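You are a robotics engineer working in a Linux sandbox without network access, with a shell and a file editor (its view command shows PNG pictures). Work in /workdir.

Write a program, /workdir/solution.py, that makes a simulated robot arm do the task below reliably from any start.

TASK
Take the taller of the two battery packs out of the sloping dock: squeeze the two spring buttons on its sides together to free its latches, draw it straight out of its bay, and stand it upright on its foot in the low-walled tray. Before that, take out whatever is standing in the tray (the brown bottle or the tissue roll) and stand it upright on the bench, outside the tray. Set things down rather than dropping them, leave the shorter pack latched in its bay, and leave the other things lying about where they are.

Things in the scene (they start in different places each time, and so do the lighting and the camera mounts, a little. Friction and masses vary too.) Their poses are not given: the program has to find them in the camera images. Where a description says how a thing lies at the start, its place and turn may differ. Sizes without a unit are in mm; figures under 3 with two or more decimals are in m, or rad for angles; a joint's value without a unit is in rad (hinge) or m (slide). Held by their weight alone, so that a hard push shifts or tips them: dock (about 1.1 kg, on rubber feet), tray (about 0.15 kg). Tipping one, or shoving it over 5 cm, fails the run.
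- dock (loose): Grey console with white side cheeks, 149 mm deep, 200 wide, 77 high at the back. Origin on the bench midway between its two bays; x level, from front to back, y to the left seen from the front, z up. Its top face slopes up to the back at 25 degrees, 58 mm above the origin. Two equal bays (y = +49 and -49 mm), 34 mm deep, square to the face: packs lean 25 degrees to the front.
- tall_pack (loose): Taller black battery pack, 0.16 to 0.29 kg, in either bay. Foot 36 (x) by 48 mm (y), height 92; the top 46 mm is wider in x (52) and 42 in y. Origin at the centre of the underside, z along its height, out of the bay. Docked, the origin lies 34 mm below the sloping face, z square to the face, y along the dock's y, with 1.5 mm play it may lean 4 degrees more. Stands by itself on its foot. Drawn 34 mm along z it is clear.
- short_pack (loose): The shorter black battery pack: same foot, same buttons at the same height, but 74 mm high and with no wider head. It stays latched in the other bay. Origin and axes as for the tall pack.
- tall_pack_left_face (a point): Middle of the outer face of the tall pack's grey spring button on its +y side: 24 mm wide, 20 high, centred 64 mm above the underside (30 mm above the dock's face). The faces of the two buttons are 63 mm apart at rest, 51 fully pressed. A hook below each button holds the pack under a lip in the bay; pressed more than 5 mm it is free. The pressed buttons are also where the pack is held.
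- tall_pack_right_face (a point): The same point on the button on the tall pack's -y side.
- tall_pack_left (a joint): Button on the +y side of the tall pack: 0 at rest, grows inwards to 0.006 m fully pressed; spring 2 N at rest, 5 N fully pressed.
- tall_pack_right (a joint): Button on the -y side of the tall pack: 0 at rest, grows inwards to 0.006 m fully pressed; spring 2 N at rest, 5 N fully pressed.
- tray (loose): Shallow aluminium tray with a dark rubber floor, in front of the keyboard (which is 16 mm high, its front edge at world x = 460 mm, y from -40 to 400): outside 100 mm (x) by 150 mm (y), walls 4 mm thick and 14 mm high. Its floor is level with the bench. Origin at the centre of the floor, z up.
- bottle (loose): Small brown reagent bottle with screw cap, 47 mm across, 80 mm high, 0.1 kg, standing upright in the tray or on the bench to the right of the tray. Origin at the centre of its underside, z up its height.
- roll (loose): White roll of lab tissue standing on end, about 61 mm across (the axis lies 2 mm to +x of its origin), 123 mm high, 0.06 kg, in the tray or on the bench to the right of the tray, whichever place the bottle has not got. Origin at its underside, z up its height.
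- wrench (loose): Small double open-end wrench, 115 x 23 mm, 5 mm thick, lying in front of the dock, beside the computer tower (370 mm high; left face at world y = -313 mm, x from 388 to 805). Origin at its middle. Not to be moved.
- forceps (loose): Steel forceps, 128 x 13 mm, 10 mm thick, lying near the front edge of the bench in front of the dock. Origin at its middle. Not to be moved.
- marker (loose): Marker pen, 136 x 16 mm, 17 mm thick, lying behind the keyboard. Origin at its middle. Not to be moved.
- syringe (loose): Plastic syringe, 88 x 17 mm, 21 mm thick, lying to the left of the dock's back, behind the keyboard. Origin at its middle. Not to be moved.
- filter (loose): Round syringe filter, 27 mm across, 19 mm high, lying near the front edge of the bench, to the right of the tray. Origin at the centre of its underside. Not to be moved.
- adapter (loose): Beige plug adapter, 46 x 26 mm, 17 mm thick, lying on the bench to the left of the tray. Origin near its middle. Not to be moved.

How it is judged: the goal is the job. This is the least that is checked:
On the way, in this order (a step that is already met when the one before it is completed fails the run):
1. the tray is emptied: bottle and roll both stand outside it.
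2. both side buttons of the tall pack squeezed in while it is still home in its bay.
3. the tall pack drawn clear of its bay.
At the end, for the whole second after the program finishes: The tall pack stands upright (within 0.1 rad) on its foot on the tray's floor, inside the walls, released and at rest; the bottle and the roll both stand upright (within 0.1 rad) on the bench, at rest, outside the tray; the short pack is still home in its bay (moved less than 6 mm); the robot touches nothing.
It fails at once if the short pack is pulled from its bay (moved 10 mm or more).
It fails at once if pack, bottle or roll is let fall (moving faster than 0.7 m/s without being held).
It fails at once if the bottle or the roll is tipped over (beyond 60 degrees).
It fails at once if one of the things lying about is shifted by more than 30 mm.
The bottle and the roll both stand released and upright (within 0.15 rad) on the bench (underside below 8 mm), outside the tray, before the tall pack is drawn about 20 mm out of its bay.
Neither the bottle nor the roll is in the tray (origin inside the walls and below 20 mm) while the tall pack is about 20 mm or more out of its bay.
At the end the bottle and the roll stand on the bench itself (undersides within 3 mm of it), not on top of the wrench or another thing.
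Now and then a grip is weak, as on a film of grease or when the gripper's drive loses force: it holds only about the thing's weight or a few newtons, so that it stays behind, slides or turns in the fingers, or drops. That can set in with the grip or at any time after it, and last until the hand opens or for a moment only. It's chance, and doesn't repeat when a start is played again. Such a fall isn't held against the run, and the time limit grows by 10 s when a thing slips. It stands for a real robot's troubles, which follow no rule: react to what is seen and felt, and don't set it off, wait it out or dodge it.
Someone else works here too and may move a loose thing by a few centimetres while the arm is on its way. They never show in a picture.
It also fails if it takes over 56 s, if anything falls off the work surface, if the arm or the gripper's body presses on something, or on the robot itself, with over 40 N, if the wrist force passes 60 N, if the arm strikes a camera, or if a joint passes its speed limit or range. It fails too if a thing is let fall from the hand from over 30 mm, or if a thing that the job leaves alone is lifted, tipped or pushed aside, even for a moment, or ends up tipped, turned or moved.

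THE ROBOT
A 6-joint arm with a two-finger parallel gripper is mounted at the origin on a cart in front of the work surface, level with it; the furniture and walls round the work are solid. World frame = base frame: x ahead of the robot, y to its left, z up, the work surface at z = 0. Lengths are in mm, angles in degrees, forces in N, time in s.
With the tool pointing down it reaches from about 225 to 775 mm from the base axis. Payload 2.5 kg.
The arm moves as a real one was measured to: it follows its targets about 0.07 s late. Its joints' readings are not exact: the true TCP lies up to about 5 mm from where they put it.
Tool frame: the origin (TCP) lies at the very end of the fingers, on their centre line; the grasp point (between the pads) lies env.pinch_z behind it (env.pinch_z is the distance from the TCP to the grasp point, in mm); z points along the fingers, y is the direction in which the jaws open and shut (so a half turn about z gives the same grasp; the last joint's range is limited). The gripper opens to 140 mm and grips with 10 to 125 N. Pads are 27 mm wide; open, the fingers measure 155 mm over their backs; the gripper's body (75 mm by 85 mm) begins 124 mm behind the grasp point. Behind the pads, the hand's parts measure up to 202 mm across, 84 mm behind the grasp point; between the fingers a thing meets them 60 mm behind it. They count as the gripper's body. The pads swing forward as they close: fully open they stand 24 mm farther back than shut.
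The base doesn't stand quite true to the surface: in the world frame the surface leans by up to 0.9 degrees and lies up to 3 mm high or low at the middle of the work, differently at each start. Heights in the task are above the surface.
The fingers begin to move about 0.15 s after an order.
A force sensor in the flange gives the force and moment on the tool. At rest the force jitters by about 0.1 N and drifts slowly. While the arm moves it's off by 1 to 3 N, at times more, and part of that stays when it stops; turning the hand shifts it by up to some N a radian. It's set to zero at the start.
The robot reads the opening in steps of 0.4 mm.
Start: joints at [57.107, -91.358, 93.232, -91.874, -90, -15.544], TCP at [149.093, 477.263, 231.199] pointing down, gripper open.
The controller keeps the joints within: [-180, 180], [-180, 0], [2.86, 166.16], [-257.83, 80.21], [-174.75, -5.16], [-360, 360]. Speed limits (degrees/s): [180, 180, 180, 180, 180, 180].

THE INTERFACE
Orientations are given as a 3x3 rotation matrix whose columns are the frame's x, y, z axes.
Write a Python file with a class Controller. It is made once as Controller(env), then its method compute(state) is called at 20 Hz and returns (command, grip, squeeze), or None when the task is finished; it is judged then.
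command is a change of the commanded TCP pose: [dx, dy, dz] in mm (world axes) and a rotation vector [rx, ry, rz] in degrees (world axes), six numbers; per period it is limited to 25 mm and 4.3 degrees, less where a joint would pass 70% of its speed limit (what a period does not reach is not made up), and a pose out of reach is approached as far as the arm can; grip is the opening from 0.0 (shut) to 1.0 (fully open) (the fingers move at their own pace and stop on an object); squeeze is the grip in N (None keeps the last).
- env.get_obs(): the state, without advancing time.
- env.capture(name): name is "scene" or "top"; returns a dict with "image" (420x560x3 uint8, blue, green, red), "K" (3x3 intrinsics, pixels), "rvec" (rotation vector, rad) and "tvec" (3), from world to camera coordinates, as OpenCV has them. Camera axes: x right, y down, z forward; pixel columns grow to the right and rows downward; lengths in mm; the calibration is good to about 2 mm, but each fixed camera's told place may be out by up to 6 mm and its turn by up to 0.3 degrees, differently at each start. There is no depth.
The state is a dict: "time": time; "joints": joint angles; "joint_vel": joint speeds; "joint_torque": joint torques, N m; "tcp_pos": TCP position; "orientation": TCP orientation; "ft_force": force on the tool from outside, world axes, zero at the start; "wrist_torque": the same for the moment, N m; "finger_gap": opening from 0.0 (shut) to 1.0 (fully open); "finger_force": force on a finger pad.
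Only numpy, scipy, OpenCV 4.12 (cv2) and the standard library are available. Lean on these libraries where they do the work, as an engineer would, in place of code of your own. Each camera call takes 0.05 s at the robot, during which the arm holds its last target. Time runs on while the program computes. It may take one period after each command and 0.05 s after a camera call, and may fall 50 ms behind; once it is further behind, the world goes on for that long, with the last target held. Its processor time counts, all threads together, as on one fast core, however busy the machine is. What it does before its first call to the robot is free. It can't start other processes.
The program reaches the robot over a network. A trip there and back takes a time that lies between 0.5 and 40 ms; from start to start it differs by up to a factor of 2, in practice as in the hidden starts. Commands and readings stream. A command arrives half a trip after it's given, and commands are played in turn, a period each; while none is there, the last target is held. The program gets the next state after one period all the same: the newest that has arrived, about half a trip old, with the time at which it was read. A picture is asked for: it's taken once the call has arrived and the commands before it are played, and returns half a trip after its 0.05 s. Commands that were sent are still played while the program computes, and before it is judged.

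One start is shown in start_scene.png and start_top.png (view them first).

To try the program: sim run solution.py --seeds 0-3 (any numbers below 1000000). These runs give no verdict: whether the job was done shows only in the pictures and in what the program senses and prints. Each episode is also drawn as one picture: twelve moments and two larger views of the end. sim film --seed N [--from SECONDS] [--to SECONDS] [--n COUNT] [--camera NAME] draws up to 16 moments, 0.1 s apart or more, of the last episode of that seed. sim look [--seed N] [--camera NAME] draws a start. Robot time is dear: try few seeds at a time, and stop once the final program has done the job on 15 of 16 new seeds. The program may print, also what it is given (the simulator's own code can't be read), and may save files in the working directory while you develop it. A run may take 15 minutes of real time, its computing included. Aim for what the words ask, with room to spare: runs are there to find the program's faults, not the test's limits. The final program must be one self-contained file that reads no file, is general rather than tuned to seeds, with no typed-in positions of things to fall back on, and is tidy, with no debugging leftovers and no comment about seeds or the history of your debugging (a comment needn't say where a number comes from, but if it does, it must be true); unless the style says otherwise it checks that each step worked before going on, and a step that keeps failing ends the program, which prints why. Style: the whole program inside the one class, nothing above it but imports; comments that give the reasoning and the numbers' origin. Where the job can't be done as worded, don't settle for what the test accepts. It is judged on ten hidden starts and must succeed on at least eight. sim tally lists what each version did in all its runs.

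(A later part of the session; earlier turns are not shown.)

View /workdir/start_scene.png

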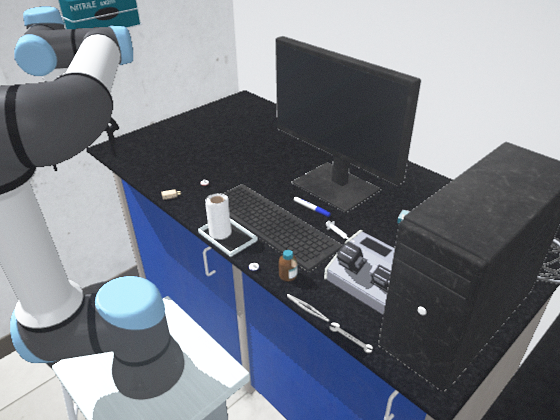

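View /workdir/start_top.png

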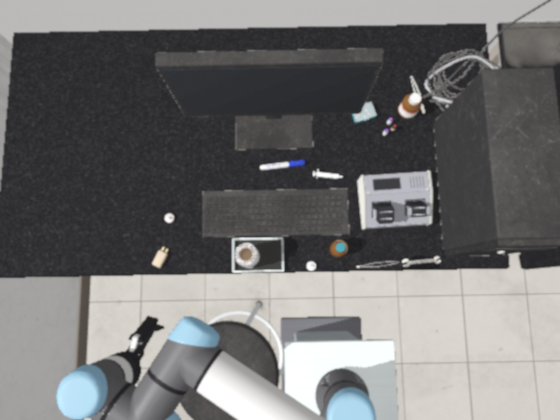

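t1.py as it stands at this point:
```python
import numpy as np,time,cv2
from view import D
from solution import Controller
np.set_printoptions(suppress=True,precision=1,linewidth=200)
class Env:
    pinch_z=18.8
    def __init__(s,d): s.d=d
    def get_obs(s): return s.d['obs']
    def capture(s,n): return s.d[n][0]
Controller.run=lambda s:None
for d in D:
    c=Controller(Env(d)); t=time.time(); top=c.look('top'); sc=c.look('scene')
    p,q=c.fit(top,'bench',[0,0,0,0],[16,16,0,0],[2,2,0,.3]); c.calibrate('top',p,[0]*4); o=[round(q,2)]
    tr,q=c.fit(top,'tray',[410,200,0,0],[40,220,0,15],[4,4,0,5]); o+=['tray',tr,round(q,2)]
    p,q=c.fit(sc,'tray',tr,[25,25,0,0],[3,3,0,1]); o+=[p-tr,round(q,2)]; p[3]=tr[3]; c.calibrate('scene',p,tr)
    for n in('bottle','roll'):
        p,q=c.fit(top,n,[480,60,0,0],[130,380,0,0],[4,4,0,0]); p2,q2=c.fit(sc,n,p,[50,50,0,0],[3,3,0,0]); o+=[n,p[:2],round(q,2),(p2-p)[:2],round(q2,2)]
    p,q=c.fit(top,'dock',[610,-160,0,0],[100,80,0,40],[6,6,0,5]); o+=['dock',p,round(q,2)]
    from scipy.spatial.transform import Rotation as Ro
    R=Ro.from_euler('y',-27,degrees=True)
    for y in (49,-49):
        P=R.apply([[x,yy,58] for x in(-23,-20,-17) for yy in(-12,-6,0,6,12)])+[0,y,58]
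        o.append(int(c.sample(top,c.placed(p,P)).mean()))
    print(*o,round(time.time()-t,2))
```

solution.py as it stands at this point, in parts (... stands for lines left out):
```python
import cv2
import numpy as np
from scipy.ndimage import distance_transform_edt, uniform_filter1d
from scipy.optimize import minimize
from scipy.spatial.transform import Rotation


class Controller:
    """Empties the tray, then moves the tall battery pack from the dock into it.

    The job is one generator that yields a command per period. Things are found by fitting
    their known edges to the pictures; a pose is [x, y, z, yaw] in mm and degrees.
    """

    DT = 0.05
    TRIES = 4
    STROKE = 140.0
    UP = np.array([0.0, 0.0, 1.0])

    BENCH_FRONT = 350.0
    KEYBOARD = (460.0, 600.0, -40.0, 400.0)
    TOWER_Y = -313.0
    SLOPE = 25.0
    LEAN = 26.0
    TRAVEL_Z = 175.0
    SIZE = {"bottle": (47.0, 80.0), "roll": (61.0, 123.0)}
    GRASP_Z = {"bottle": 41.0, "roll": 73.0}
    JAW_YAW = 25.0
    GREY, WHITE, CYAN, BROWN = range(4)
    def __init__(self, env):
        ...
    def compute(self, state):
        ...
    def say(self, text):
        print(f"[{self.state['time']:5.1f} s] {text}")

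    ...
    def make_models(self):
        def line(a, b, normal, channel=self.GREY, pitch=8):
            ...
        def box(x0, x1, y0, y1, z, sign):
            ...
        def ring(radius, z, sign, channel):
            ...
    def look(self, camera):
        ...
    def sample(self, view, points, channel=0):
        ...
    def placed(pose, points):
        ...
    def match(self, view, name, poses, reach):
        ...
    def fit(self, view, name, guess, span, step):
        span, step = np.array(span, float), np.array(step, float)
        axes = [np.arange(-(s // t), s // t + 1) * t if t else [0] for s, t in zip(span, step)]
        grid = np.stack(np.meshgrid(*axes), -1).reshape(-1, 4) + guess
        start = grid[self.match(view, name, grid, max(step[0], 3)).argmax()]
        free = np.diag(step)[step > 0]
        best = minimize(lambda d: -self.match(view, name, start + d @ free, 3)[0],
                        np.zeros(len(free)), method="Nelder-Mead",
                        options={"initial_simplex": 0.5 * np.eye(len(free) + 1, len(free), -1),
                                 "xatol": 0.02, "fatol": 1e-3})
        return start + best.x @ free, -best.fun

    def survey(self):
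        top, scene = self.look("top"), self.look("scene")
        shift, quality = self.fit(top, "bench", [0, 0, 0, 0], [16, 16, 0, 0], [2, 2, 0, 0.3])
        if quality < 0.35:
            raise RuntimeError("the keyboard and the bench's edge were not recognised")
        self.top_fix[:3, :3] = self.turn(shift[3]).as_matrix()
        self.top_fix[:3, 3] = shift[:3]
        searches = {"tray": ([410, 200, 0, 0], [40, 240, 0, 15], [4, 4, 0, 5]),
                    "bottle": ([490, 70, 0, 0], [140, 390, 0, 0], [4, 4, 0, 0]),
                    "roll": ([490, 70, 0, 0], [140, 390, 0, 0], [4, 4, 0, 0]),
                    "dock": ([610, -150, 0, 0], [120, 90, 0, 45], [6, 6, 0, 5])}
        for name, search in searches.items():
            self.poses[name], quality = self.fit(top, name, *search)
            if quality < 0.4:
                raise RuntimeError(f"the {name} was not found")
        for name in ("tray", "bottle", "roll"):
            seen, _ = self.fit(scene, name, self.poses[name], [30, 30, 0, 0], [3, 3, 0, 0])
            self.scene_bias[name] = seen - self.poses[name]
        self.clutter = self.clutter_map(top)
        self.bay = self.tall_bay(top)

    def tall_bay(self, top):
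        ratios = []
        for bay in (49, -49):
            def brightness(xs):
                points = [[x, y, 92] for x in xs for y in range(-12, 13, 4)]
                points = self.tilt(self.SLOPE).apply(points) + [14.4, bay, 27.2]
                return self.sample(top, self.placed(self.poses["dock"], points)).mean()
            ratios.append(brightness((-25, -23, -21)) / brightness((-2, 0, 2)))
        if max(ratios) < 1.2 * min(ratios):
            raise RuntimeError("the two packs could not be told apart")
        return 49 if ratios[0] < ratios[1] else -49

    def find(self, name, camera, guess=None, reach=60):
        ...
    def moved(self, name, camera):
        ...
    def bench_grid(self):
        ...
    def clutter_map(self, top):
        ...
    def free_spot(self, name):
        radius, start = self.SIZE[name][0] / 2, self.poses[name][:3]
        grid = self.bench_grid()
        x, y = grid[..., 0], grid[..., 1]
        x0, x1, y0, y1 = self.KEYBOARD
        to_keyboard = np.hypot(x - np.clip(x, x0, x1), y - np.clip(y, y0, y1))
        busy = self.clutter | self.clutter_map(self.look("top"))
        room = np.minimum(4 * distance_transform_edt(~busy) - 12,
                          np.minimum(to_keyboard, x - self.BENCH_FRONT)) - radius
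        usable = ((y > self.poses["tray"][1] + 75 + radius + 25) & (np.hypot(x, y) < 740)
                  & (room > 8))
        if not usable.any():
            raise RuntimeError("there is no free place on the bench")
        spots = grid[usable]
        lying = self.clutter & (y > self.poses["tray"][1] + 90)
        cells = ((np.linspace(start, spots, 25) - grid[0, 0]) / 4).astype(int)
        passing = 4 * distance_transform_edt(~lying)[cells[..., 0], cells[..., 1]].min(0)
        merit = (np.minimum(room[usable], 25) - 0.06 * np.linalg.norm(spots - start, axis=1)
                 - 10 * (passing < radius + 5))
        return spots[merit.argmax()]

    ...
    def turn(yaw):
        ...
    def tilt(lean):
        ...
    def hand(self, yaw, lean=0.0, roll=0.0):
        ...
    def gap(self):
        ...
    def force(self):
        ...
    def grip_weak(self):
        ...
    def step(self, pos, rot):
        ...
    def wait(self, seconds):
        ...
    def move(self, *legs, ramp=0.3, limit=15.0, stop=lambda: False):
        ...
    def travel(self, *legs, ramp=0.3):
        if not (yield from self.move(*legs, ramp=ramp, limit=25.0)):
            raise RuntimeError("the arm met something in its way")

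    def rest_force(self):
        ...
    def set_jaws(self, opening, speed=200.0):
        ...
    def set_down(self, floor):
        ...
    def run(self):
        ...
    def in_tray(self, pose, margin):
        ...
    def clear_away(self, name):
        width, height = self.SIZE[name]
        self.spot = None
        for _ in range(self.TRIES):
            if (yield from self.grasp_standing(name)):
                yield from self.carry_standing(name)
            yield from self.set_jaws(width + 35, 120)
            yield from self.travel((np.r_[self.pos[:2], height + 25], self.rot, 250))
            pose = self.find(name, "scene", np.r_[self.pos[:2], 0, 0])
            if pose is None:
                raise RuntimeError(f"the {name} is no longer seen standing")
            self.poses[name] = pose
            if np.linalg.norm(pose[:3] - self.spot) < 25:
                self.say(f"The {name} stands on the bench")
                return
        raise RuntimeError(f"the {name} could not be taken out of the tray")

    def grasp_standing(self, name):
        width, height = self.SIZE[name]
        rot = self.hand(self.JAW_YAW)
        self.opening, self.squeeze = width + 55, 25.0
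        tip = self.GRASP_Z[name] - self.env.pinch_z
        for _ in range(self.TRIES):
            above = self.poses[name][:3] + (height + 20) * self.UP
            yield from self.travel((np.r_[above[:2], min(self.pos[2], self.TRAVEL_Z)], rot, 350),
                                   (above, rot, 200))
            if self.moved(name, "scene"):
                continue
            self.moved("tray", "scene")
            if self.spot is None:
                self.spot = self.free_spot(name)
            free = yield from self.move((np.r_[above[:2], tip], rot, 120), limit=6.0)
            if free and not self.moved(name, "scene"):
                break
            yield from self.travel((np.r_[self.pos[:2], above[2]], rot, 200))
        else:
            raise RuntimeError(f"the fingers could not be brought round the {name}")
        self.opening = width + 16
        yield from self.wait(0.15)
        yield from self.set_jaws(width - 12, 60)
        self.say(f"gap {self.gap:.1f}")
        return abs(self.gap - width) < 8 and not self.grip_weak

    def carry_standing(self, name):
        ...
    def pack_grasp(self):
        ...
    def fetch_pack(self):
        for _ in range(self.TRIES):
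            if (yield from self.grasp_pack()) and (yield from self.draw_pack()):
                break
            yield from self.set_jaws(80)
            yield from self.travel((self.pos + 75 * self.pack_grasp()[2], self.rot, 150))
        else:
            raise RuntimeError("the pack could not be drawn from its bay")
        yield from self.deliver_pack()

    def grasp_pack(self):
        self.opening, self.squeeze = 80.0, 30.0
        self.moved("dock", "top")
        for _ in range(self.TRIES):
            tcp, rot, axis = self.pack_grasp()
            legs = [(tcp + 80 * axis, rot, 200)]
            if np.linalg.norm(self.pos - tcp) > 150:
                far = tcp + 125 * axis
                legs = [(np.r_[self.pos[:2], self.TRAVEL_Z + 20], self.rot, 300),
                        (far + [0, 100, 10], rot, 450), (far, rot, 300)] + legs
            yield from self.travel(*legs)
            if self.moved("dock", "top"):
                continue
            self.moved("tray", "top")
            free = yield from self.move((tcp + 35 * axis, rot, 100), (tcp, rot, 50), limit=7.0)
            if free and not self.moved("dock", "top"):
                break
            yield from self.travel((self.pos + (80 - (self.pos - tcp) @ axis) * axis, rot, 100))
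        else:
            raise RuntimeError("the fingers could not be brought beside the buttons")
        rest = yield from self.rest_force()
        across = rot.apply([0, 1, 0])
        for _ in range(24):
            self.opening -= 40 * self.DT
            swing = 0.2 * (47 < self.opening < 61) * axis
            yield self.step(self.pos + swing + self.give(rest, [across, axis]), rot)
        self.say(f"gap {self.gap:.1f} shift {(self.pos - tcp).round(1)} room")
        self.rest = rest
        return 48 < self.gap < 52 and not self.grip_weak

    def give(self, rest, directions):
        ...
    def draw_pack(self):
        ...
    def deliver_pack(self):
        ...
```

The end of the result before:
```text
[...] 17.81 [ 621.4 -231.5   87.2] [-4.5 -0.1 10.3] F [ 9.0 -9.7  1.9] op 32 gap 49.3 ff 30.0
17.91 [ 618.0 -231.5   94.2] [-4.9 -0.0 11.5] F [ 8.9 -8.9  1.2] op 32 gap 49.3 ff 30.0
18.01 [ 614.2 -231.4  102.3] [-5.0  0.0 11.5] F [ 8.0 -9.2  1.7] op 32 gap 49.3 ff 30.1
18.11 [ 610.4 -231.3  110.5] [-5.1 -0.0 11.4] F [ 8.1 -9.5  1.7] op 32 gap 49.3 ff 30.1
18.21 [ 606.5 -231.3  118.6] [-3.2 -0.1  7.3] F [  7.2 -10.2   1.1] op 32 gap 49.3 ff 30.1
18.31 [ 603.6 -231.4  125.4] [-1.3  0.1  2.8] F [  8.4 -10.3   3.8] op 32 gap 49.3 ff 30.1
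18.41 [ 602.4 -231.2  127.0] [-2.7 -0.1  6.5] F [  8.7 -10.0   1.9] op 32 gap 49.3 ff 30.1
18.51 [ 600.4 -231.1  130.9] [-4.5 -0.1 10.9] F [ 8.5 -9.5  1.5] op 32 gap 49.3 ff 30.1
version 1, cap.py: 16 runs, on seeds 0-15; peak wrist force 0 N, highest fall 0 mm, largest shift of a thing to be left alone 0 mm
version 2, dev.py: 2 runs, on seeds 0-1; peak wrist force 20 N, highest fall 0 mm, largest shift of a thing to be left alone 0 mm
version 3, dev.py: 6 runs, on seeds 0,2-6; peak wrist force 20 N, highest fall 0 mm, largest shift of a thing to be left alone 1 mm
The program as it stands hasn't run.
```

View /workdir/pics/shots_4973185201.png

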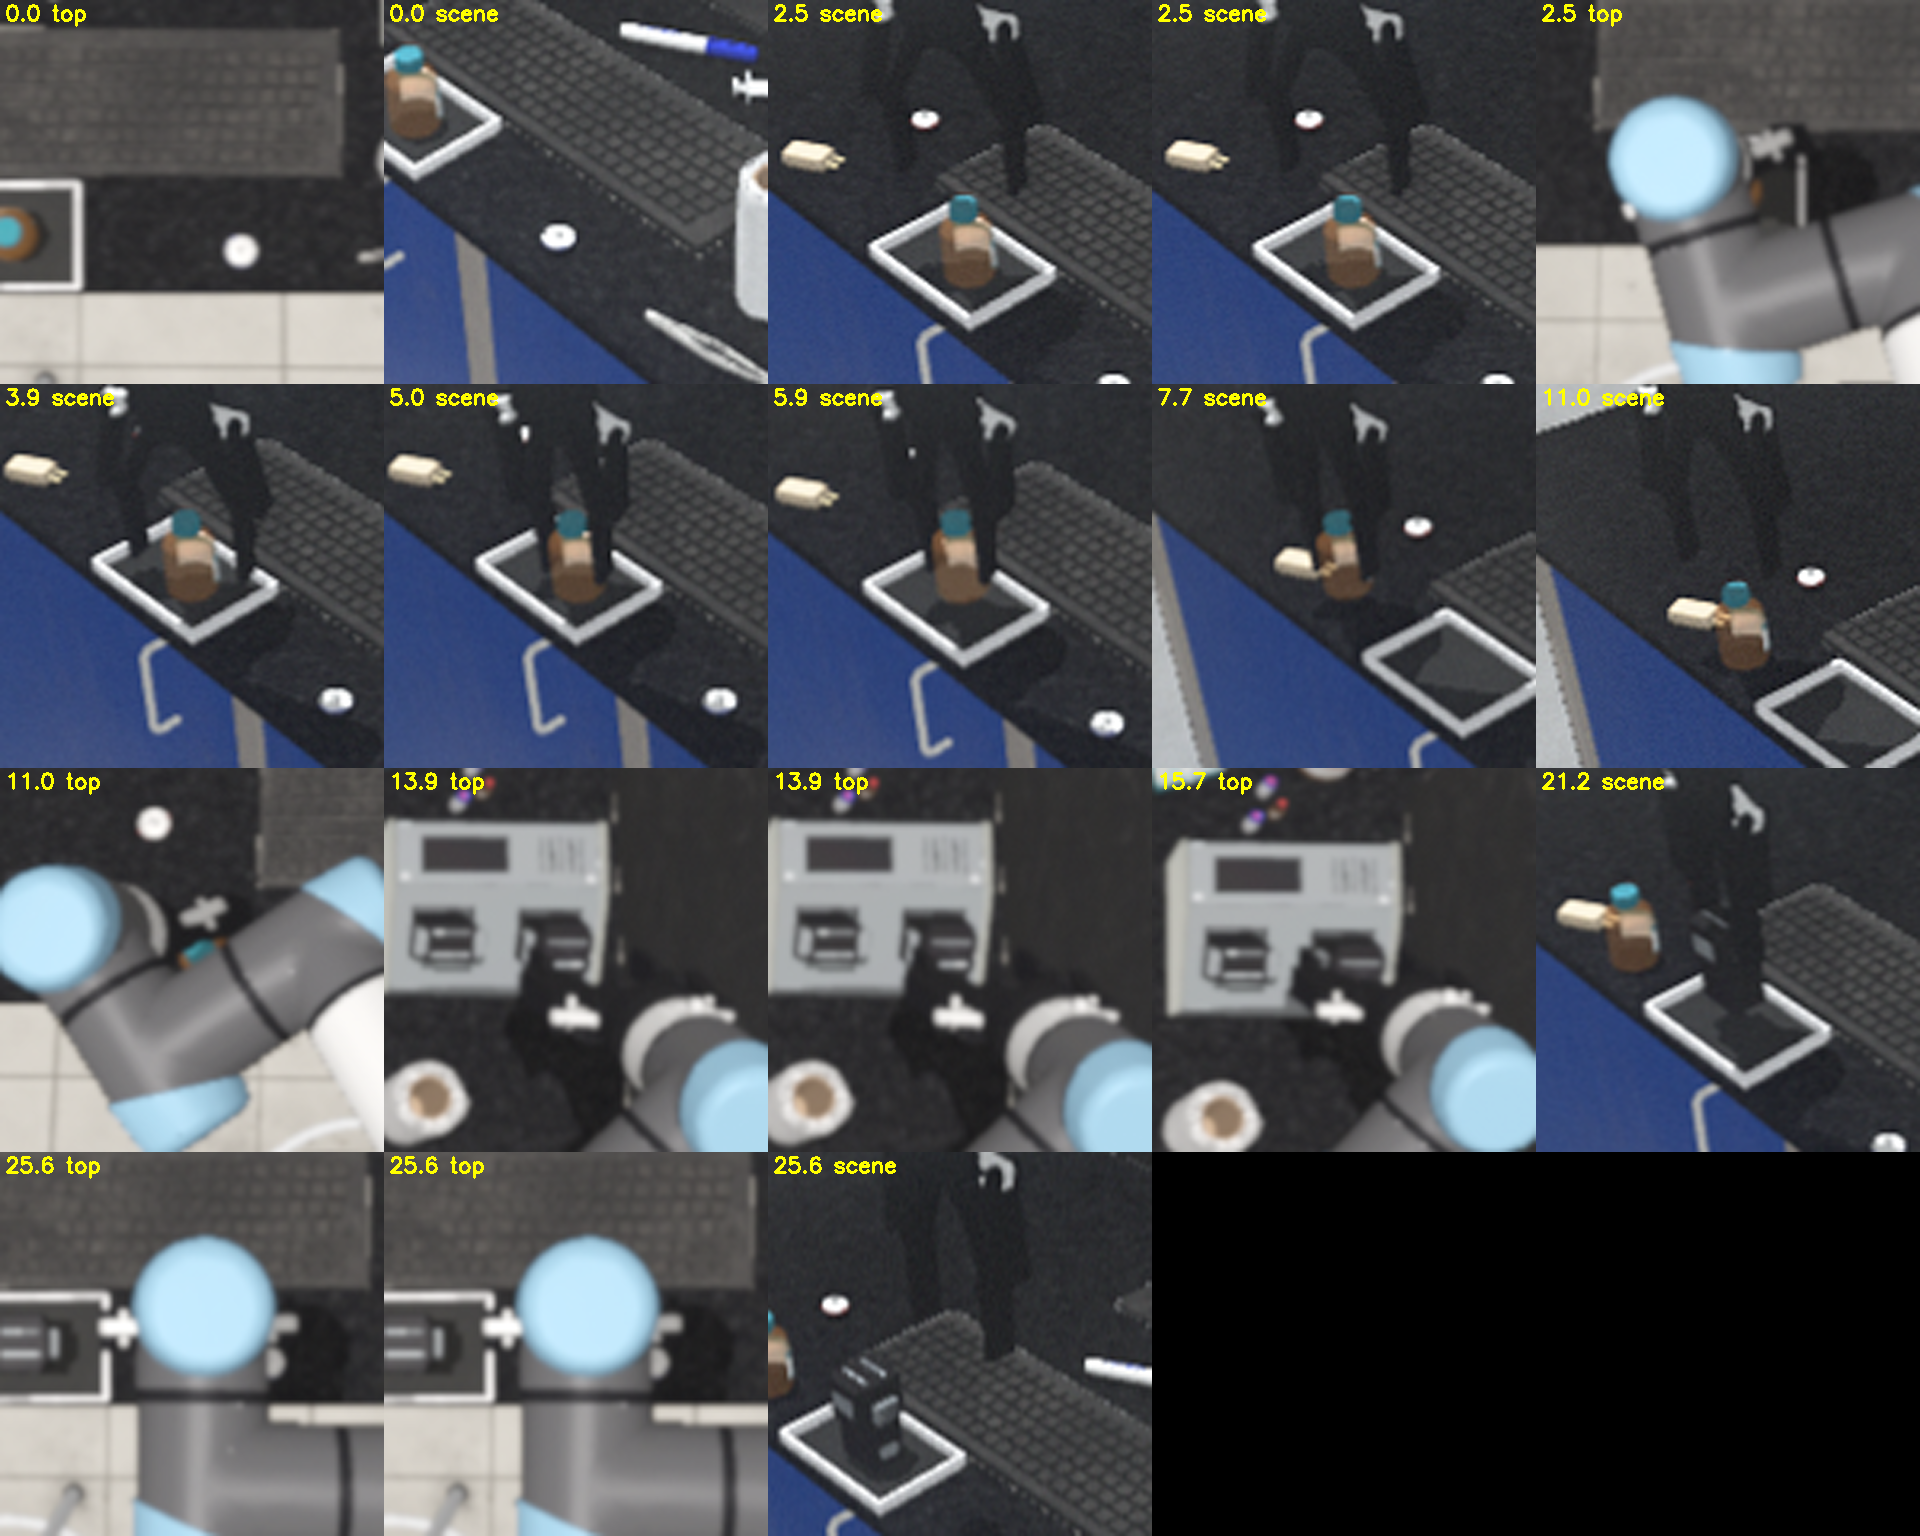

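```bash
cd /workdir; cat > solution.py <<'E'
from collections import deque

import cv2
import numpy as np
from scipy.ndimage import distance_transform_edt, uniform_filter1d
from scipy.optimize import minimize
from scipy.spatial.transform import Rotation


class Controller:
    """Empties the tray, then moves the tall battery pack from the dock into it.

    The job is one generator that yields a command per period. Things are found by fitting their
    edges to the pictures; a pose is [x, y, z, yaw]. Units are mm, degrees, N and s. Sizes come
    from the task description unless a comment says otherwise.
    """

    DT = 0.05
    TRIES = 4
    STROKE = 140.0
    UP = np.array([0.0, 0.0, 1.0])

    # Fixed furniture. The bench's edge and the keyboard's back were measured in top pictures.
    BENCH_FRONT = 350.0
    KEYBOARD = (460.0, 600.0, -40.0, 400.0)
    TOWER_Y = -313.0

    SIZE = {"bottle": (47.0, 80.0), "roll": (61.0, 123.0)}  # across, high
    # Height of the grasp point. Bottle: the fingertips stay 8 mm above the tray's wall.
    # Roll: its top stays 10 mm short of the links, which are 60 mm behind the grasp point.
    GRASP_Z = {"bottle": 41.0, "roll": 73.0}
    JAW_YAW = 25.0  # the scene camera then sees the thing's top between the fingers
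    TRAVEL_Z = 190.0  # fingertips well above the roll, the tallest loose thing

    SLOPE = 25.0
    LEAN = 26.0  # in pictures the tall pack tips about a degree further within its play
    # Round the buttons (63 mm) this leaves 8 mm a side and keeps the fingers (7.5 mm thick)
    # well inside the 35 mm between the two packs' buttons.
    PACK_OPENING = 80.0
    SQUEEZE = 25.0  # five times what presses a button fully

    GREY, WHITE, CYAN, BROWN = range(4)  # picture channels

    def __init__(self, env):
        self.env = env
        self.state = env.get_obs()
        self.pos = np.array(self.state["tcp_pos"], float)  # the commanded pose
        self.rot = Rotation.from_matrix(self.state["orientation"])
        self.opening = self.STROKE
        self.models = self.make_models()
        self.top_fix = np.eye(4)  # true world -> world as the top camera's calibration has it
        self.scene_bias = {}  # per thing: its pose by the scene camera minus that by the top one
        self.poses = {}
        self.clutter = self.bay = self.spot = None
        self.job = self.run()

    def compute(self, state):
        self.state = state
        try:
            return next(self.job, None)
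        except RuntimeError as why:
            self.say(f"Giving up: {why}.")
            return None

    def say(self, text):
        print(f"[{self.state['time']:5.1f} s] {text}")

    # ---------------------------------------------------------------------------- the job

    def run(self):
        self.survey()
        for name in self.SIZE:
            if self.tray_distance(self.poses[name][:3]) < 0:
                yield from self.clear_away(name)
        yield from self.fetch_pack()
        yield from self.deliver_pack()
        yield from self.check_pack()

    def clear_away(self, name):
        """Stands the bottle or roll on the bench, with a new grip after any slip."""
        width, height = self.SIZE[name]
        for _ in range(self.TRIES):
            if (yield from self.grasp_standing(name)):
                yield from self.carry_standing(name)
            else:
                self.say(f"The grip on the {name} is not sound.")
            yield from self.set_jaws(width + 35, 120)
            yield from self.travel((np.r_[self.pos[:2], height + 25], self.rot, 250))
            for _ in range(self.TRIES):  # it may still be rocking
                pose = self.find(name, "scene", np.r_[self.pos[:2], 0, 0])
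                if pose is not None:
                    break
                yield from self.wait(0.4)
            else:
                raise RuntimeError(f"the {name} is no longer seen standing")
            self.poses[name] = pose
            if np.linalg.norm(pose[:3] - self.spot) < 20:
                self.say(f"The {name} stands on the bench.")
                return
        raise RuntimeError(f"the {name} could not be taken out of the tray")

    def grasp_standing(self, name):
        """Grips the bottle or roll from above. True if the grip is sound."""
        width, height = self.SIZE[name]
        rot = self.hand(self.JAW_YAW)
        tip = self.GRASP_Z[name] - self.env.pinch_z
        self.opening = width + 55
        # Someone may move it on the way, so look from just above it and again before closing.
        for _ in range(self.TRIES):
            above = self.poses[name][:3] + (height + 20) * self.UP
            yield from self.travel((np.r_[above[:2], min(self.pos[2], self.TRAVEL_Z)], rot, 350),
                                   (above, rot, 200))
            if self.has_moved(name, "scene"):
                continue
            if self.has_moved("tray", "scene") or self.spot is None:
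                self.spot = self.free_spot(name)
            free = yield from self.move((np.r_[above[:2], tip], rot, 120), limit=6)
            if free and not self.has_moved(name, "scene"):
                break
            yield from self.travel((np.r_[self.pos[:2], above[2]], rot, 200))
        else:
            raise RuntimeError(f"the fingers could not be brought round the {name}")
        self.opening = width + 16
        yield from self.wait(0.15)
        yield from self.set_jaws(width - 12, 60)  # slowly, so as not to knock it
        return abs(self.gap - width) < 6 and not self.slipping(self.gap)

    def carry_standing(self, name):
        """Carries the thing to the free spot and sets it down, earlier if it slips."""
        floor, gap = self.pos[2], self.gap
        seen = self.find(name, "scene", reach=20)
        offset = (self.poses[name] if seen is None else seen) - np.r_[self.pos, 0]
        # 26 mm clears the tray's wall by 12, and a thing that slides down stays between the pads.
        start = self.pos + 26 * self.UP
        goal = np.r_[self.spot[:2], start[2]]
        # Its weight (1 N at most) is lost in the force noise, so a slide has to be seen: look
        # after the lift and at least every 45 mm, less than the tray may be dragged.
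        for point in np.linspace(start, goal, int(np.linalg.norm(goal - start) / 45) + 2):
            held = yield from self.move((point, self.rot, 150), ramp=0.2,
                                        stop=lambda: self.slipping(gap))
            if held:
                expected = np.r_[point, 0] + offset
                seen = self.find(name, "scene", expected)
                # The camera and the arm drift apart by up to 3 % of the way (measured).
                allowed = 7 + 0.03 * np.linalg.norm(point - start)
                held = seen is None or np.linalg.norm(seen - expected) < allowed
            if not held:
                self.say(f"The {name} is slipping.")
                yield from self.leave_wall(name, start, goal)
                break
        yield from self.lower(-self.UP, self.pos[2] - floor + 10)

    def leave_wall(self, name, start, goal):
        """Moves to the nearest point of the way at which the thing is not over the tray's wall."""
        way = np.linspace(start, goal, 100)
        clear = np.abs(self.tray_distance(way)) > self.SIZE[name][0] / 2 + 10
        clear[[0, -1]] = True
        nearest = min(way[clear], key=lambda point: np.linalg.norm(point - self.pos))
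        yield from self.travel((np.r_[nearest[:2], self.pos[2]], self.rot, 50))

    def pack_grasp(self):
        """TCP position and orientation for the tall pack's buttons, and the way out of the bay.

        The hand lies along the pack's axis: upright, it would put the wrist into the tower.
        """
        dock = self.poses["dock"]
        axis = (self.turn(dock[3]) * self.tilt(self.SLOPE)).apply(self.UP)
        buttons = self.placed(dock, [[0, self.bay, 58]])[0] + 30 * axis
        # The hand is widest at the finger joints (half the opening + 31 mm) and the knuckles
        # (68 mm, estimated). Close to the tower it leans away, within the pack's 4 degrees of play.
        room = min(buttons[1] + behind * axis[1] - half - self.TOWER_Y
                   for behind, half in ((100, self.PACK_OPENING / 2 + 31), (200, 68)))
        rot = self.hand(dock[3], self.LEAN, np.clip((10 - room) / 2, 0, 3))
        return buttons + self.env.pinch_z * rot.apply(self.UP), rot, axis

    def fetch_pack(self):
        for _ in range(self.TRIES):
            yield from self.reach_buttons()
            unloaded = yield from self.rest_force()
            if not (yield from self.squeeze_buttons(unloaded)):
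                self.say("The buttons are not held fully pressed.")
            elif (yield from self.draw_pack(unloaded)):
                self.say("The tall pack is out of its bay.")
                return
            yield from self.set_jaws(self.PACK_OPENING, 120)
            yield from self.back_off()
        raise RuntimeError("the pack could not be drawn from its bay")

    def back_off(self):
        """Goes out along the bay's axis to 80 mm, where the fingertips are 30 mm above the pack."""
        tcp, _, axis = self.pack_grasp()
        yield from self.travel((self.pos + (80 - (self.pos - tcp) @ axis) * axis, self.rot, 150))

    def reach_buttons(self):
        """Brings the open fingers beside the buttons; the top camera sees the dock throughout."""
        self.opening = self.PACK_OPENING
        self.has_moved("dock", "top")
        for _ in range(self.TRIES):
            tcp, rot, axis = self.pack_grasp()
            legs = [(tcp + 80 * axis, rot, 200)]
            if np.linalg.norm(self.pos - tcp) > 150:
                # Finish turning 100 mm to the left, while the wrist is still far from the tower.
                far = tcp + 125 * axis
                legs = [(np.r_[self.pos[:2], self.TRAVEL_Z], self.rot, 300),
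                        (far + [0, 100, 10], rot, 450), (far, rot, 300)] + legs
            yield from self.travel(*legs)
            if self.has_moved("dock", "top"):
                continue
            self.has_moved("tray", "top")
            free = yield from self.move((tcp + 35 * axis, rot, 100), (tcp, rot, 40), limit=7)
            if free and not self.has_moved("dock", "top"):
                return
            yield from self.back_off()
        raise RuntimeError("the fingers could not be brought beside the buttons")

    def squeeze_buttons(self, unloaded):
        """Closes slowly and lets the pack centre the hand, so that the dock is not shoved."""
        axis = self.pack_grasp()[2]
        across = self.rot.apply([0, 1, 0])
        while self.opening > 32:  # narrower than the head (42), to feel the buttons being lost
            self.opening -= 40 * self.DT
            # While they press the buttons the pads swing about 1.4 mm forward: take that back.
            swing = 0.2 * (47 < self.opening < 61) * axis
            yield self.step(self.pos + swing + self.give(unloaded, [across, axis]), self.rot)
        # Fully pressed is 51 mm (it reads 49 to 50); from 53 on, a hook may still hold.
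        return 47 < self.gap < 52 and not self.slipping(self.gap)

    def draw_pack(self, unloaded):
        """Draws the pack straight out, yielding sideways. If it sticks or slips, seats it again."""
        gap = self.gap
        axis = self.pack_grasp()[2]
        across = self.rot.apply([0, 1, 0])
        sideways = [across, np.cross(axis, across)]
        # The pads lose the buttons after a slide of 29 mm, so 34 + 29 mm out it must be clear.
        out, length = 0.0, 63.0
        while out < length:
            # 8 N is well over the pack's weight (3 N) and less than the dock's (11 N).
            stuck = (unloaded - self.force) @ axis > 8
            # A merely weak grip is given up only while the bay still guides the foot.
            if stuck or self.gap < gap - 2.5 or (out < 30 and self.slipping(gap)):
                self.say("The pack does not come with the fingers.")
                yield from self.lower(-axis, out)
                return False
            ahead = min(15 + 4 * out, 100, 30 + 7 * (length - out)) * self.DT
            out += ahead
            yield self.step(self.pos + ahead * axis + self.give(unloaded, sideways), self.rot)
        return True

    def deliver_pack(self):
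        """Carries the pack over everything to the tray, turns it upright and sets it down."""
        axis = self.pack_grasp()[2]
        floor = 64 - self.env.pinch_z  # TCP height with the foot on the floor
        tray = self.poses["tray"]
        rot = self.hand(tray[3])
        high = floor + 150  # the foot passes 27 mm above the roll
        # On along the axis first: the roll may stand right in front of the dock.
        clear = self.pos + axis * (high - 10 - self.pos[2]) / axis[2]
        # From 42 mm up even a pack that has slid 29 mm meets the floor only in the slow descent.
        hover = floor + 42
        gap = self.gap
        there = yield from self.move(
            (clear, self.rot, 200), (np.r_[tray[:2], high], rot, 400),
            (np.r_[tray[:2], hover], rot, 250), ramp=0.4, stop=lambda: self.gap < gap - 3)
        if not there:
            yield from self.wait(0.3)
            if self.gap < 37:
                self.say("The pack has dropped out of the fingers.")
                return
            self.say("The pack has slid, or met something.")
            hover += 20  # held by its head it hangs up to 47 mm lower
            if np.linalg.norm(self.pos[:2] - tray[:2]) > 30:
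                yield from self.travel((np.r_[self.pos[:2], high + 45], self.rot, 200),
                                       (np.r_[tray[:2], high + 45], rot, 300))
            yield from self.travel((np.r_[tray[:2], hover], rot, 200))
        if self.has_moved("tray", "scene"):
            tray = self.poses["tray"]
            yield from self.travel((np.r_[tray[:2], hover], self.hand(tray[3]), 100))
        yield from self.lower(-self.UP, hover - floor + 10)

    def check_pack(self):
        """Lets go, leaves the top camera's view of the tray and looks for the standing pack."""
        yield from self.set_jaws(self.PACK_OPENING, 80)
        tray = self.poses["tray"]
        height = max(self.pos[2], self.TRAVEL_Z)
        yield from self.travel((np.r_[self.pos[:2], height], self.rot, 180),
                               (np.r_[tray[0], tray[1] - 170, height], self.hand(0), 300))
        pack = self.find("pack", "top", tray, least=0.65)
        if pack is None or self.tray_distance(pack[:3]) > -18:
            raise RuntimeError("the pack is not seen standing in the tray")
        self.say("The tall pack stands in the tray.")

    # ---------------------------------------------------------------------------- moving

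    @staticmethod
    def turn(yaw):
        return Rotation.from_euler("z", yaw, degrees=True)

    @staticmethod
    def tilt(lean):
        return Rotation.from_euler("y", -lean, degrees=True)

    def hand(self, yaw, lean=0.0, roll=0.0):
        """Pointing down with the jaws along y; leant to the front, rolled to the left, turned."""
        return self.turn(yaw) * self.tilt(lean) * Rotation.from_euler("x", 180 - roll, degrees=True)

    @property
    def gap(self):
        return self.state["finger_gap"] * self.STROKE

    @property
    def force(self):
        return np.array(self.state["ft_force"], float)

    def slipping(self, gap):
        """Have the pads lost their force, or closed beyond the gap they were holding at?"""
        return self.state["finger_force"] < 0.5 * self.SQUEEZE or self.gap < gap - 2.5

    def step(self, pos, rot):
        command = np.r_[pos - self.pos, (rot * self.rot.inv()).as_rotvec(degrees=True)]
        self.pos, self.rot = pos, rot
        return command, self.opening / self.STROKE, self.SQUEEZE

    def wait(self, seconds):
        for _ in range(round(seconds / self.DT)):
            yield self.step(self.pos, self.rot)

    def move(self, *legs, ramp=0.3, limit=15, stop=lambda: False):
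        """Runs through legs of (position, orientation, speed). False if it was stopped.

        A moving average over the ramp time softens start and stop and rounds the corners. The
        force reading wanders with the arm's pose, so a contact is a change within 0.4 s.
        """
        start = self.rot
        knots, times = [np.r_[self.pos, 0, 0, 0]], [0.0]
        for pos, rot, speed in legs:
            knots.append(np.r_[pos, (rot * start.inv()).as_rotvec(degrees=True)])
            change = knots[-1] - knots[-2]
            times.append(times[-1] + max(np.linalg.norm(change[:3]) / speed,
                                         np.linalg.norm(change[3:]) / 60, 0.01))  # 86 allowed
        clock = np.arange(-ramp / 2, times[-1] + ramp / 2 + self.DT, self.DT)
        path = np.array([np.interp(clock, times, column) for column in np.transpose(knots)]).T
        path = uniform_filter1d(path, round(ramp / self.DT) | 1, axis=0, mode="nearest")
        path = np.vstack([path, np.tile(knots[-1], (3, 1))])  # for the lagging arm to arrive
        recent = deque(maxlen=8)
        for point in path:
            recent.append(self.force)
            if np.linalg.norm(recent[-1] - recent[0]) > limit:
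                # Take back the target's lead on the arm, within what one period may command.
                lead = self.pos - self.state["tcp_pos"]
                yield self.step(self.pos - lead / max(1, np.linalg.norm(lead) / 12), self.rot)
                return False
            if stop():
                return False
            yield self.step(point[:3], Rotation.from_rotvec(point[3:], degrees=True) * start)
        return True

    def travel(self, *legs):
        """A move through space that should be free."""
        if not (yield from self.move(*legs, limit=20)):
            raise RuntimeError("the arm met something in its way")
        if np.linalg.norm(self.pos - self.state["tcp_pos"]) > 10:
            raise RuntimeError("the arm did not reach its target")

    def rest_force(self):
        readings = []
        for _ in range(3):
            yield from self.wait(self.DT)
            readings.append(self.force)
        return np.mean(readings, 0)

    def give(self, unloaded, directions):
        """One period's shift that yields to the load along the given unit directions.

        Held contact is about 25 N/mm stiff (measured) and the arm lags, hence the low gain.
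        """
        loads = np.array(directions) @ (self.force - unloaded)
        speeds = np.clip(1.5 * (loads - np.clip(loads, -0.7, 0.7)), -8, 8)
        return self.DT * speeds @ directions

    def lower(self, direction, distance):
        """Creeps on until the held thing is borne, then takes the load off.

        At 14 mm/s the arm's lag lets the force peak at about 20 N. A weak grip slides instead of
        passing the force on, so the distance ends the descent as well.
        """
        yield from self.wait(0.1)
        unloaded = yield from self.rest_force()
        for _ in range(int(distance / (14 * self.DT))):
            if (unloaded - self.force) @ direction > 3:
                lead = (self.pos - self.state["tcp_pos"]) @ direction
                yield self.step(self.pos - lead * direction, self.rot)
                return
            yield self.step(self.pos + 14 * self.DT * direction, self.rot)

    def set_jaws(self, opening, speed):
        """Leads the jaws to an opening and waits until they stand still."""
        while abs(self.opening - opening) > 1e-6:
            self.opening += np.clip(opening - self.opening, -speed * self.DT, speed * self.DT)
            yield from self.wait(self.DT)
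        yield from self.wait(0.2)  # they start 0.15 s late
        for _ in range(20):
            before = self.gap
            yield from self.wait(0.1)
            if abs(self.gap - before) < 0.5:
                return

    # ---------------------------------------------------------------------------- seeing

    def survey(self):
        """Corrects the top camera and finds everything, with the arm still out of the way."""
        top, scene = self.look("top"), self.look("scene")
        # The calibration may be 13 mm out on the bench; the fixed furniture shows by how much.
        shift, quality = self.fit(top, "bench", [0, 0, 0, 0], [16, 16, 0, 0], [2, 2, 0, 0.3])
        if quality < 0.35:
            raise RuntimeError("the keyboard and the bench's edge were not recognised")
        self.top_fix[:3, :3] = self.turn(shift[3]).as_matrix()
        self.top_fix[:3, 3] = shift[:3]
        # Where to search (middle, half range, step): the strip in front of the keyboard, the
        # front half of the bench, and the space between the keyboard and the tower.
        anywhere = ([490, 70, 0, 0], [140, 390, 0, 0], [4, 4, 0, 0])
        searches = {"tray": ([410, 200, 0, 0], [40, 240, 0, 15], [4, 4, 0, 5]),
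                    "bottle": anywhere, "roll": anywhere,
                    "dock": ([610, -150, 0, 0], [120, 90, 0, 45], [6, 6, 0, 5])}
        for name, search in searches.items():
            self.poses[name], quality = self.fit(top, name, *search)
            if quality < 0.4:  # true fits score 0.55 and more
                raise RuntimeError(f"the {name} was not found")
        # With the hand over the tray only the scene camera sees it, so tie that to the top one.
        for name in ("tray", "bottle", "roll"):
            seen, _ = self.fit(scene, name, self.poses[name], [30, 30, 0, 0], [3, 3, 0, 0])
            self.scene_bias[name] = seen - self.poses[name]
        self.clutter = self.clutter_map(top)
        self.bay = self.tall_bay(top)

    def tall_bay(self, top):
        """The dock y of the bay that holds the tall pack.

        Where the tall pack's head overhangs at the front, the picture is as dark as the middle of
        its top. For the short pack it shows the dock, brighter even in shadow.
        """
        def brightness(bay, xs):
            on_top = [[x, y, 92 - 34] for x in xs for y in range(-12, 13, 4)]
            points = self.tilt(self.SLOPE).apply(on_top) + [0, bay, 58]
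            return self.sample(top, self.placed(self.poses["dock"], points)).mean()

        left, right = (brightness(bay, (-25, -23, -21)) / brightness(bay, (-2, 0, 2))
                       for bay in (49, -49))
        if max(left, right) < 1.2 * min(left, right):
            raise RuntimeError("the two packs could not be told apart")
        return 49 if left < right else -49

    def find(self, name, camera, guess=None, reach=60, least=0.33):
        """The thing's pose near a guess (by default its last pose), or None if it is not seen."""
        guess = self.poses[name] if guess is None else guess
        bias = self.scene_bias[name] if camera == "scene" else 0
        yaw_step = 0 if name in self.SIZE else 5
        pose, quality = self.fit(self.look(camera), name, guess + bias,
                                 [reach, reach, 0, 20], [4, 4, 0, yaw_step])
        return pose - bias if quality > least else None

    def has_moved(self, name, camera):
        """Looks again, and takes the new pose if it differs by more than a fit scatters."""
        pose = self.find(name, camera)
        if pose is None:
            return False
        change = pose - self.poses[name]
        if np.linalg.norm(change[:2]) < 4 and abs(change[3]) < 2.5:
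            return False
        self.say(f"The {name} has moved by {np.linalg.norm(change[:2]):.0f} mm.")
        self.poses[name] = pose
        return True

    def tray_distance(self, points):
        """Level distance from the inside of the tray's wall: negative within the tray."""
        tray = self.poses["tray"]
        local = self.turn(-tray[3]).apply(points - tray[:3])
        return (np.abs(local[..., :2]) - [46, 71]).max(-1)

    def bench_grid(self):
        """Points 4 mm apart on the bench, in front of the monitor and left of the dock."""
        x, y = np.mgrid[self.BENCH_FRONT + 8:700:4, -100:720:4]
        return np.stack([x, y, 0 * x], -1)

    def clutter_map(self, top):
        """Grid cells brighter than the black bench round them, as all the small things are."""
        grey = self.sample(top, self.bench_grid()).astype(np.uint8)
        return grey > cv2.medianBlur(grey, 61) + 25.0

    def free_spot(self, name):
        """A near, roomy place to the left of the tray, which is off the pack's way."""
        radius, start = self.SIZE[name][0] / 2, self.poses[name][:3]
        tray_y = self.poses["tray"][1]
        grid = self.bench_grid()
        x, y = grid[..., 0], grid[..., 1]
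        x0, x1, y0, y1 = self.KEYBOARD
        to_keyboard = np.hypot(x - np.clip(x, x0, x1), y - np.clip(y, y0, y1))
        # The arm hides part of the bench by now, so count what either picture shows. Small things
        # get 12 mm more than the keyboard and the edge, for the opening fingers.
        busy = self.clutter | self.clutter_map(self.look("top"))
        room = np.minimum(4 * distance_transform_edt(~busy) - 12,
                          np.minimum(to_keyboard, x - self.BENCH_FRONT)) - radius
        usable = (room > 8) & (y > tray_y + 75 + radius + 25) & (np.hypot(x, y) < 740)
        if not usable.any():
            raise RuntimeError("there is no free place on the bench")
        spots = grid[usable]
        # Prefer a way over bare bench, on which a slipping thing can be set down anywhere.
        lying = (self.clutter & (y > tray_y + 90)) | (to_keyboard == 0)
        cells = ((np.linspace(start, spots, 25) - grid[0, 0]) / 4).astype(int)
        passing = 4 * distance_transform_edt(~lying)[cells[..., 0], cells[..., 1]].min(0)
        merit = (np.minimum(room[usable], 25) - 0.06 * np.linalg.norm(spots - start, axis=1)
                 - 10 * (passing < radius + 3))
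        return spots[merit.argmax()]

    def make_models(self):
        """Per thing: the contrast that counts as a full edge, and its edge points in its own frame.

        A row is a point, the level direction from bright to dark there, and the channel. The
        dock's outline and display, the cap, the core and the stripes were measured in pictures.
        """
        def line(a, b, normal, pitch=8):
            points = np.linspace(a, b, int(np.linalg.norm(np.subtract(a, b)) / pitch) + 2)
            return np.c_[points, np.tile([*normal, 0, self.GREY], (len(points), 1))]

        def box(x0, x1, y0, y1, z, sign):
            return [line((x0, y0 + 4, z), (x0, y1 - 4, z), (-sign, 0)),
                    line((x1, y0 + 4, z), (x1, y1 - 4, z), (sign, 0)),
                    line((x0 + 4, y0, z), (x1 - 4, y0, z), (0, -sign)),
                    line((x0 + 4, y1, z), (x1 - 4, y1, z), (0, sign))]

        def ring(radius, z, sign, channel):
            angle = np.linspace(0, 2 * np.pi, 16, endpoint=False)
            out = np.c_[np.cos(angle), np.sin(angle), 0 * angle]
            return np.c_[radius * out + z * self.UP, sign * out, np.full(16, channel)]

        parts = {
            "bench": (25, box(*self.KEYBOARD, 16, 1)
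                      + [line((self.BENCH_FRONT, -280, 0), (self.BENCH_FRONT, 600, 0), (1, 0))]),
            "tray": (80, box(-50, 50, -75, 75, 14, 1) + box(-46, 46, -71, 71, 14, -1)),
            "dock": (80, box(52, 84, -8.5, 69.5, 77, -1) + [  # display
                line((98, -90, 77), (98, 90, 77), (1, 0)),  # back
                line((-52, -90, 34), (-52, 90, 34), (-1, 0), pitch=16),  # front
                line((-45, -101, 38), (40, -101, 78), (0, -1)),  # top of the right cheek
                line((48, -101, 78), (95, -101, 78), (0, -1)),
                line((-45, 100, 0), (95, 100, 0), (0, 1)),  # foot of the left cheek
                line((19, 28, 67), (19, 70, 67), (-1, 0)),  # back rims of the bays
                line((19, -70, 67), (19, -28, 67), (-1, 0))]),
            # Both rims of the cyan cap: seen obliquely each gives half of its outline.
            "bottle": (60, [ring(12.5, z, 1, self.CYAN) for z in (80, 66)]),
            "roll": (40, [ring(16.5, 123, 1, self.BROWN), ring(16.5, 123, -1, self.WHITE),
                          ring(30.5, 123, 1, self.WHITE)]),
            # The two light stripes on top of the tall pack.
            "pack": (40, [line((x + s * 2.5, -13, 92), (x + s * 2.5, 13, 92), (s, 0), pitch=6)
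                          for x in (-10, 10) for s in (-1, 1)]),
        }
        return {name: (full, np.vstack(edges)) for name, (full, edges) in parts.items()}

    def look(self, camera):
        """A picture as four channels stacked one below the other, with its projection."""
        shot = self.env.capture(camera)
        b, g, r = cv2.split(shot["image"].astype(np.float32))
        cyan = 200 * np.maximum(np.minimum(b, g) - r, 0) / (g + 30)  # a ratio, to survive shadow
        channels = [(b + g + r) / 3, np.minimum(np.minimum(b, g), r), cyan, np.maximum(r - b, 0)]
        matrix = shot["K"] @ np.c_[cv2.Rodrigues(np.asarray(shot["rvec"]))[0], shot["tvec"]]
        return {"camera": camera, "channels": np.vstack(channels), "matrix": matrix}

    def sample(self, view, points, channel=GREY):
        """The picture's values at points in the world."""
        fix = self.top_fix if view["camera"] == "top" else np.eye(4)
        matrix = (view["matrix"] @ fix).astype(np.float32)
        q = np.asarray(points, np.float32) @ matrix[:, :3].T + matrix[:, 3]
        rows = len(view["channels"]) // 4
        u = np.atleast_2d(q[..., 0] / q[..., 2])
        v = np.atleast_2d(np.clip(q[..., 1] / q[..., 2], 0, rows - 1) + rows * channel)
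        return cv2.remap(view["channels"], u, v.astype(np.float32), cv2.INTER_LINEAR)

    @staticmethod
    def placed(pose, points):
        """A thing's points in the world, for one pose or an array of poses."""
        x, y, z, yaw = np.asarray(pose, np.float32).T[..., None]
        c, s = np.cos(np.radians(yaw)), np.sin(np.radians(yaw))
        px, py, pz = np.asarray(points, np.float32).T
        return np.stack([x + c * px - s * py, y + s * px + c * py, z + pz], -1)

    def match(self, view, name, poses, reach):
        """Mean contrast across the edges, -1 to 1. It saturates, so clutter cannot outvote them."""
        full, edges = self.models[name]
        bright, dark = (self.sample(view, self.placed(poses, edges[:, :3] + side * edges[:, 3:6]),
                                    edges[:, 6]) for side in (-reach, reach))
        return np.tanh((bright - dark) / full).mean(-1)

    def fit(self, view, name, guess, span, step):
        """The best pose and its match: a grid search, then refined. A step of 0 fixes that axis."""
        span, step = np.array(span, float), np.array(step, float)
        axes = [np.arange(-(s // t), s // t + 1) * t if t else [0] for s, t in zip(span, step)]
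        grid = np.stack(np.meshgrid(*axes), -1).reshape(-1, 4) + guess
        pixel = 3  # mm on the bench
        start = grid[self.match(view, name, grid, max(step[0], pixel)).argmax()]
        free = np.diag(step)[step > 0]
        best = minimize(lambda d: -self.match(view, name, start + d @ free, pixel)[0],
                        np.zeros(len(free)), method="Nelder-Mead",
                        options={"initial_simplex": 0.5 * np.eye(len(free) + 1, len(free), -1),
                                 "xatol": 0.02, "fatol": 1e-3})
        return start + best.x @ free, -best.fun
E
cat >> wrap.txt <<'E'
    def lower(s,d,dist):
        p=s.pos.copy(); yield from super().lower(d,dist); s.say('DBG lowered: %.1f left'%(dist-np.linalg.norm(s.pos-p)))
E
cat > t3.py <<'E'
exec(open('t1.py').read().split('for d in D')[0])
ims=[]
for d in D:
    c=Controller(Env(d)); c.survey()
    n=[n for n in c.SIZE if c.tray_distance(c.poses[n][:3])<0]
    sp=c.free_spot(n[0]); print(n,c.bay,c.poses['tray'],sp,c.poses['dock'], 'falsepack %.2f'%c.fit(c.look('top'),'pack',c.poses['tray'],[60,60,0,20],[4,4,0,5])[1])
import pickle,glob
for f in sorted(glob.glob('logs/*')):
    L=pickle.load(open(f,'rb')); print(f,[round(x[4],2) for x in L['fits'] if x[2]=='pack'],[round(x[4],2) for x in L['fits'] if x[1]=='scene' and x[0]>0])
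E
python3 t3.py
```

```text
['roll'] -49 [406.8 215.1   0.   -0.9] [398. 352.   0.] [ 600.6 -177.1    0.    -0.1] falsepack 0.79
['bottle'] -49 [404.4 233.2   0.    1.7] [402. 372.   0.] [ 615.2 -187.     0.     5.5] falsepack 0.54
['bottle'] -49 [402.8 280.1   0.    0.8] [402. 424.   0.] [ 635.4 -184.8    0.    -0.6] falsepack 0.53
['roll'] -49 [403.4 279.2   0.   -0.2] [406. 440.   0.] [ 573.9 -175.8    0.    -7.7] falsepack 0.61
['bottle'] 49 [406.1 293.8   0.   -1.6] [422. 436.   0.] [ 624.3 -174.4    0.     6.5] falsepack 0.51
['roll'] 49 [406.3 303.5   0.   -0.2] [438. 452.   0.] [ 630.9 -175.2    0.     8.3] falsepack 0.69
['bottle'] -49 [404.2 244.8   0.    1.9] [402. 388.   0.] [ 644.2 -128.     0.   -29.6] falsepack 0.50
['bottle'] -49 [406.1 318.2   0.    1.7] [458. 552.   0.] [ 581.3 -169.5    0.   -12.5] falsepack 0.51
['bottle'] -49 [405.7 295.2   0.   -1.3] [410. 436.   0.] [ 629.5 -175.3    0.   -15. ] falsepack 0.50
['bottle'] 49 [403.3 192.7   0.    0.2] [398. 332.   0.] [ 621.3 -188.2    0.    -3.4] falsepack 0.53
['bottle'] 49 [406.1 316.3   0.   -0.8] [406. 580.   0.] [ 611.7 -173.6    0.     2.8] falsepack 0.50
['bottle'] 49 [404.7 294.1   0.   -1.2] [406. 436.   0.] [ 625.6 -170.5    0.    12.5] falsepack 0.48
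['bottle'] -49 [404.4 232.1   0.   -0.3] [398. 372.   0.] [ 571.4 -167.2    0.    -1.7] falsepack 0.49
['roll'] 49 [404.3 228.9   0.   -0.6] [406. 432.   0.] [ 622.2 -173.3    0.    -3.3] falsepack 0.55
['bottle'] -49 [405.1 292.7   0.   -0.5] [414. 424.   0.] [ 583.9 -161.7    0.    -3.4] falsepack 0.50
['bottle'] 49 [406.2 171.9   0.   -0.4] [402. 316.   0.] [ 627.  -155.5    0.     2.3] falsepack 0.47
logs/4772961817.pkl [] [np.float64(0.61), np.float64(0.58), np.float64(0.87), np.float64(0.61), np.float64(0.58), np.float64(0.87)]
logs/4826346329.pkl [np.float64(0.55)] [np.float64(0.71), np.float64(0.71), np.float64(0.66), np.float64(0.65), np.float64(0.62), np.float64(0.68), np.float64(0.69), np.float64(0.67), np.float64(0.64), np.float64(0.65), np.float64(0.65), np.float64(0.65), np.float64(0.65), np.float64(0.62), np.float64(0.65), np.float64(0.55), np.float64(0.67), np.float64(0.55)]
logs/4971456060.pkl [np.float64(0.58)] [np.float64(0.69), np.float64(0.65), np.float64(0.37), np.float64(0.66), np.float64(0.51), np.float64(0.55), np.float64(0.52), np.float64(0.58), np.float64(0.46)]
logs/4973001217.pkl [np.float64(0.8)] [np.float64(0.64), np.float64(0.63), np.float64(0.6), np.float64(0.57), np.float64(0.58), np.float64(0.55), np.float64(0.57), np.float64(0.57)]
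logs/4973185201.pkl [np.float64(0.92)] [np.float64(0.57), np.float64(0.52), np.float64(0.54), np.float64(0.5), np.float64(0.51), np.float64(0.54), np.float64(0.51), np.float64(0.45)]
logs/4975656992.pkl [np.float64(0.89)] [np.float64(0.57), np.float64(0.63), np.float64(0.57), np.float64(0.52), np.float64(0.53), np.float64(0.52), np.float64(0.52), np.float64(0.6)]
logs/5007548711.pkl [np.float64(0.93)] [np.float64(0.65), np.float64(0.46), np.float64(0.68), np.float64(0.61), np.float64(0.61), np.float64(0.54), np.float64(0.61), np.float64(0.53)]
logs/5011295238.pkl [np.float64(0.8)] [np.float64(0.58), np.float64(0.67), np.float64(0.56), np.float64(0.52), np.float64(0.56), np.float64(0.54), np.float64(0.54), np.float64(0.55)]
```

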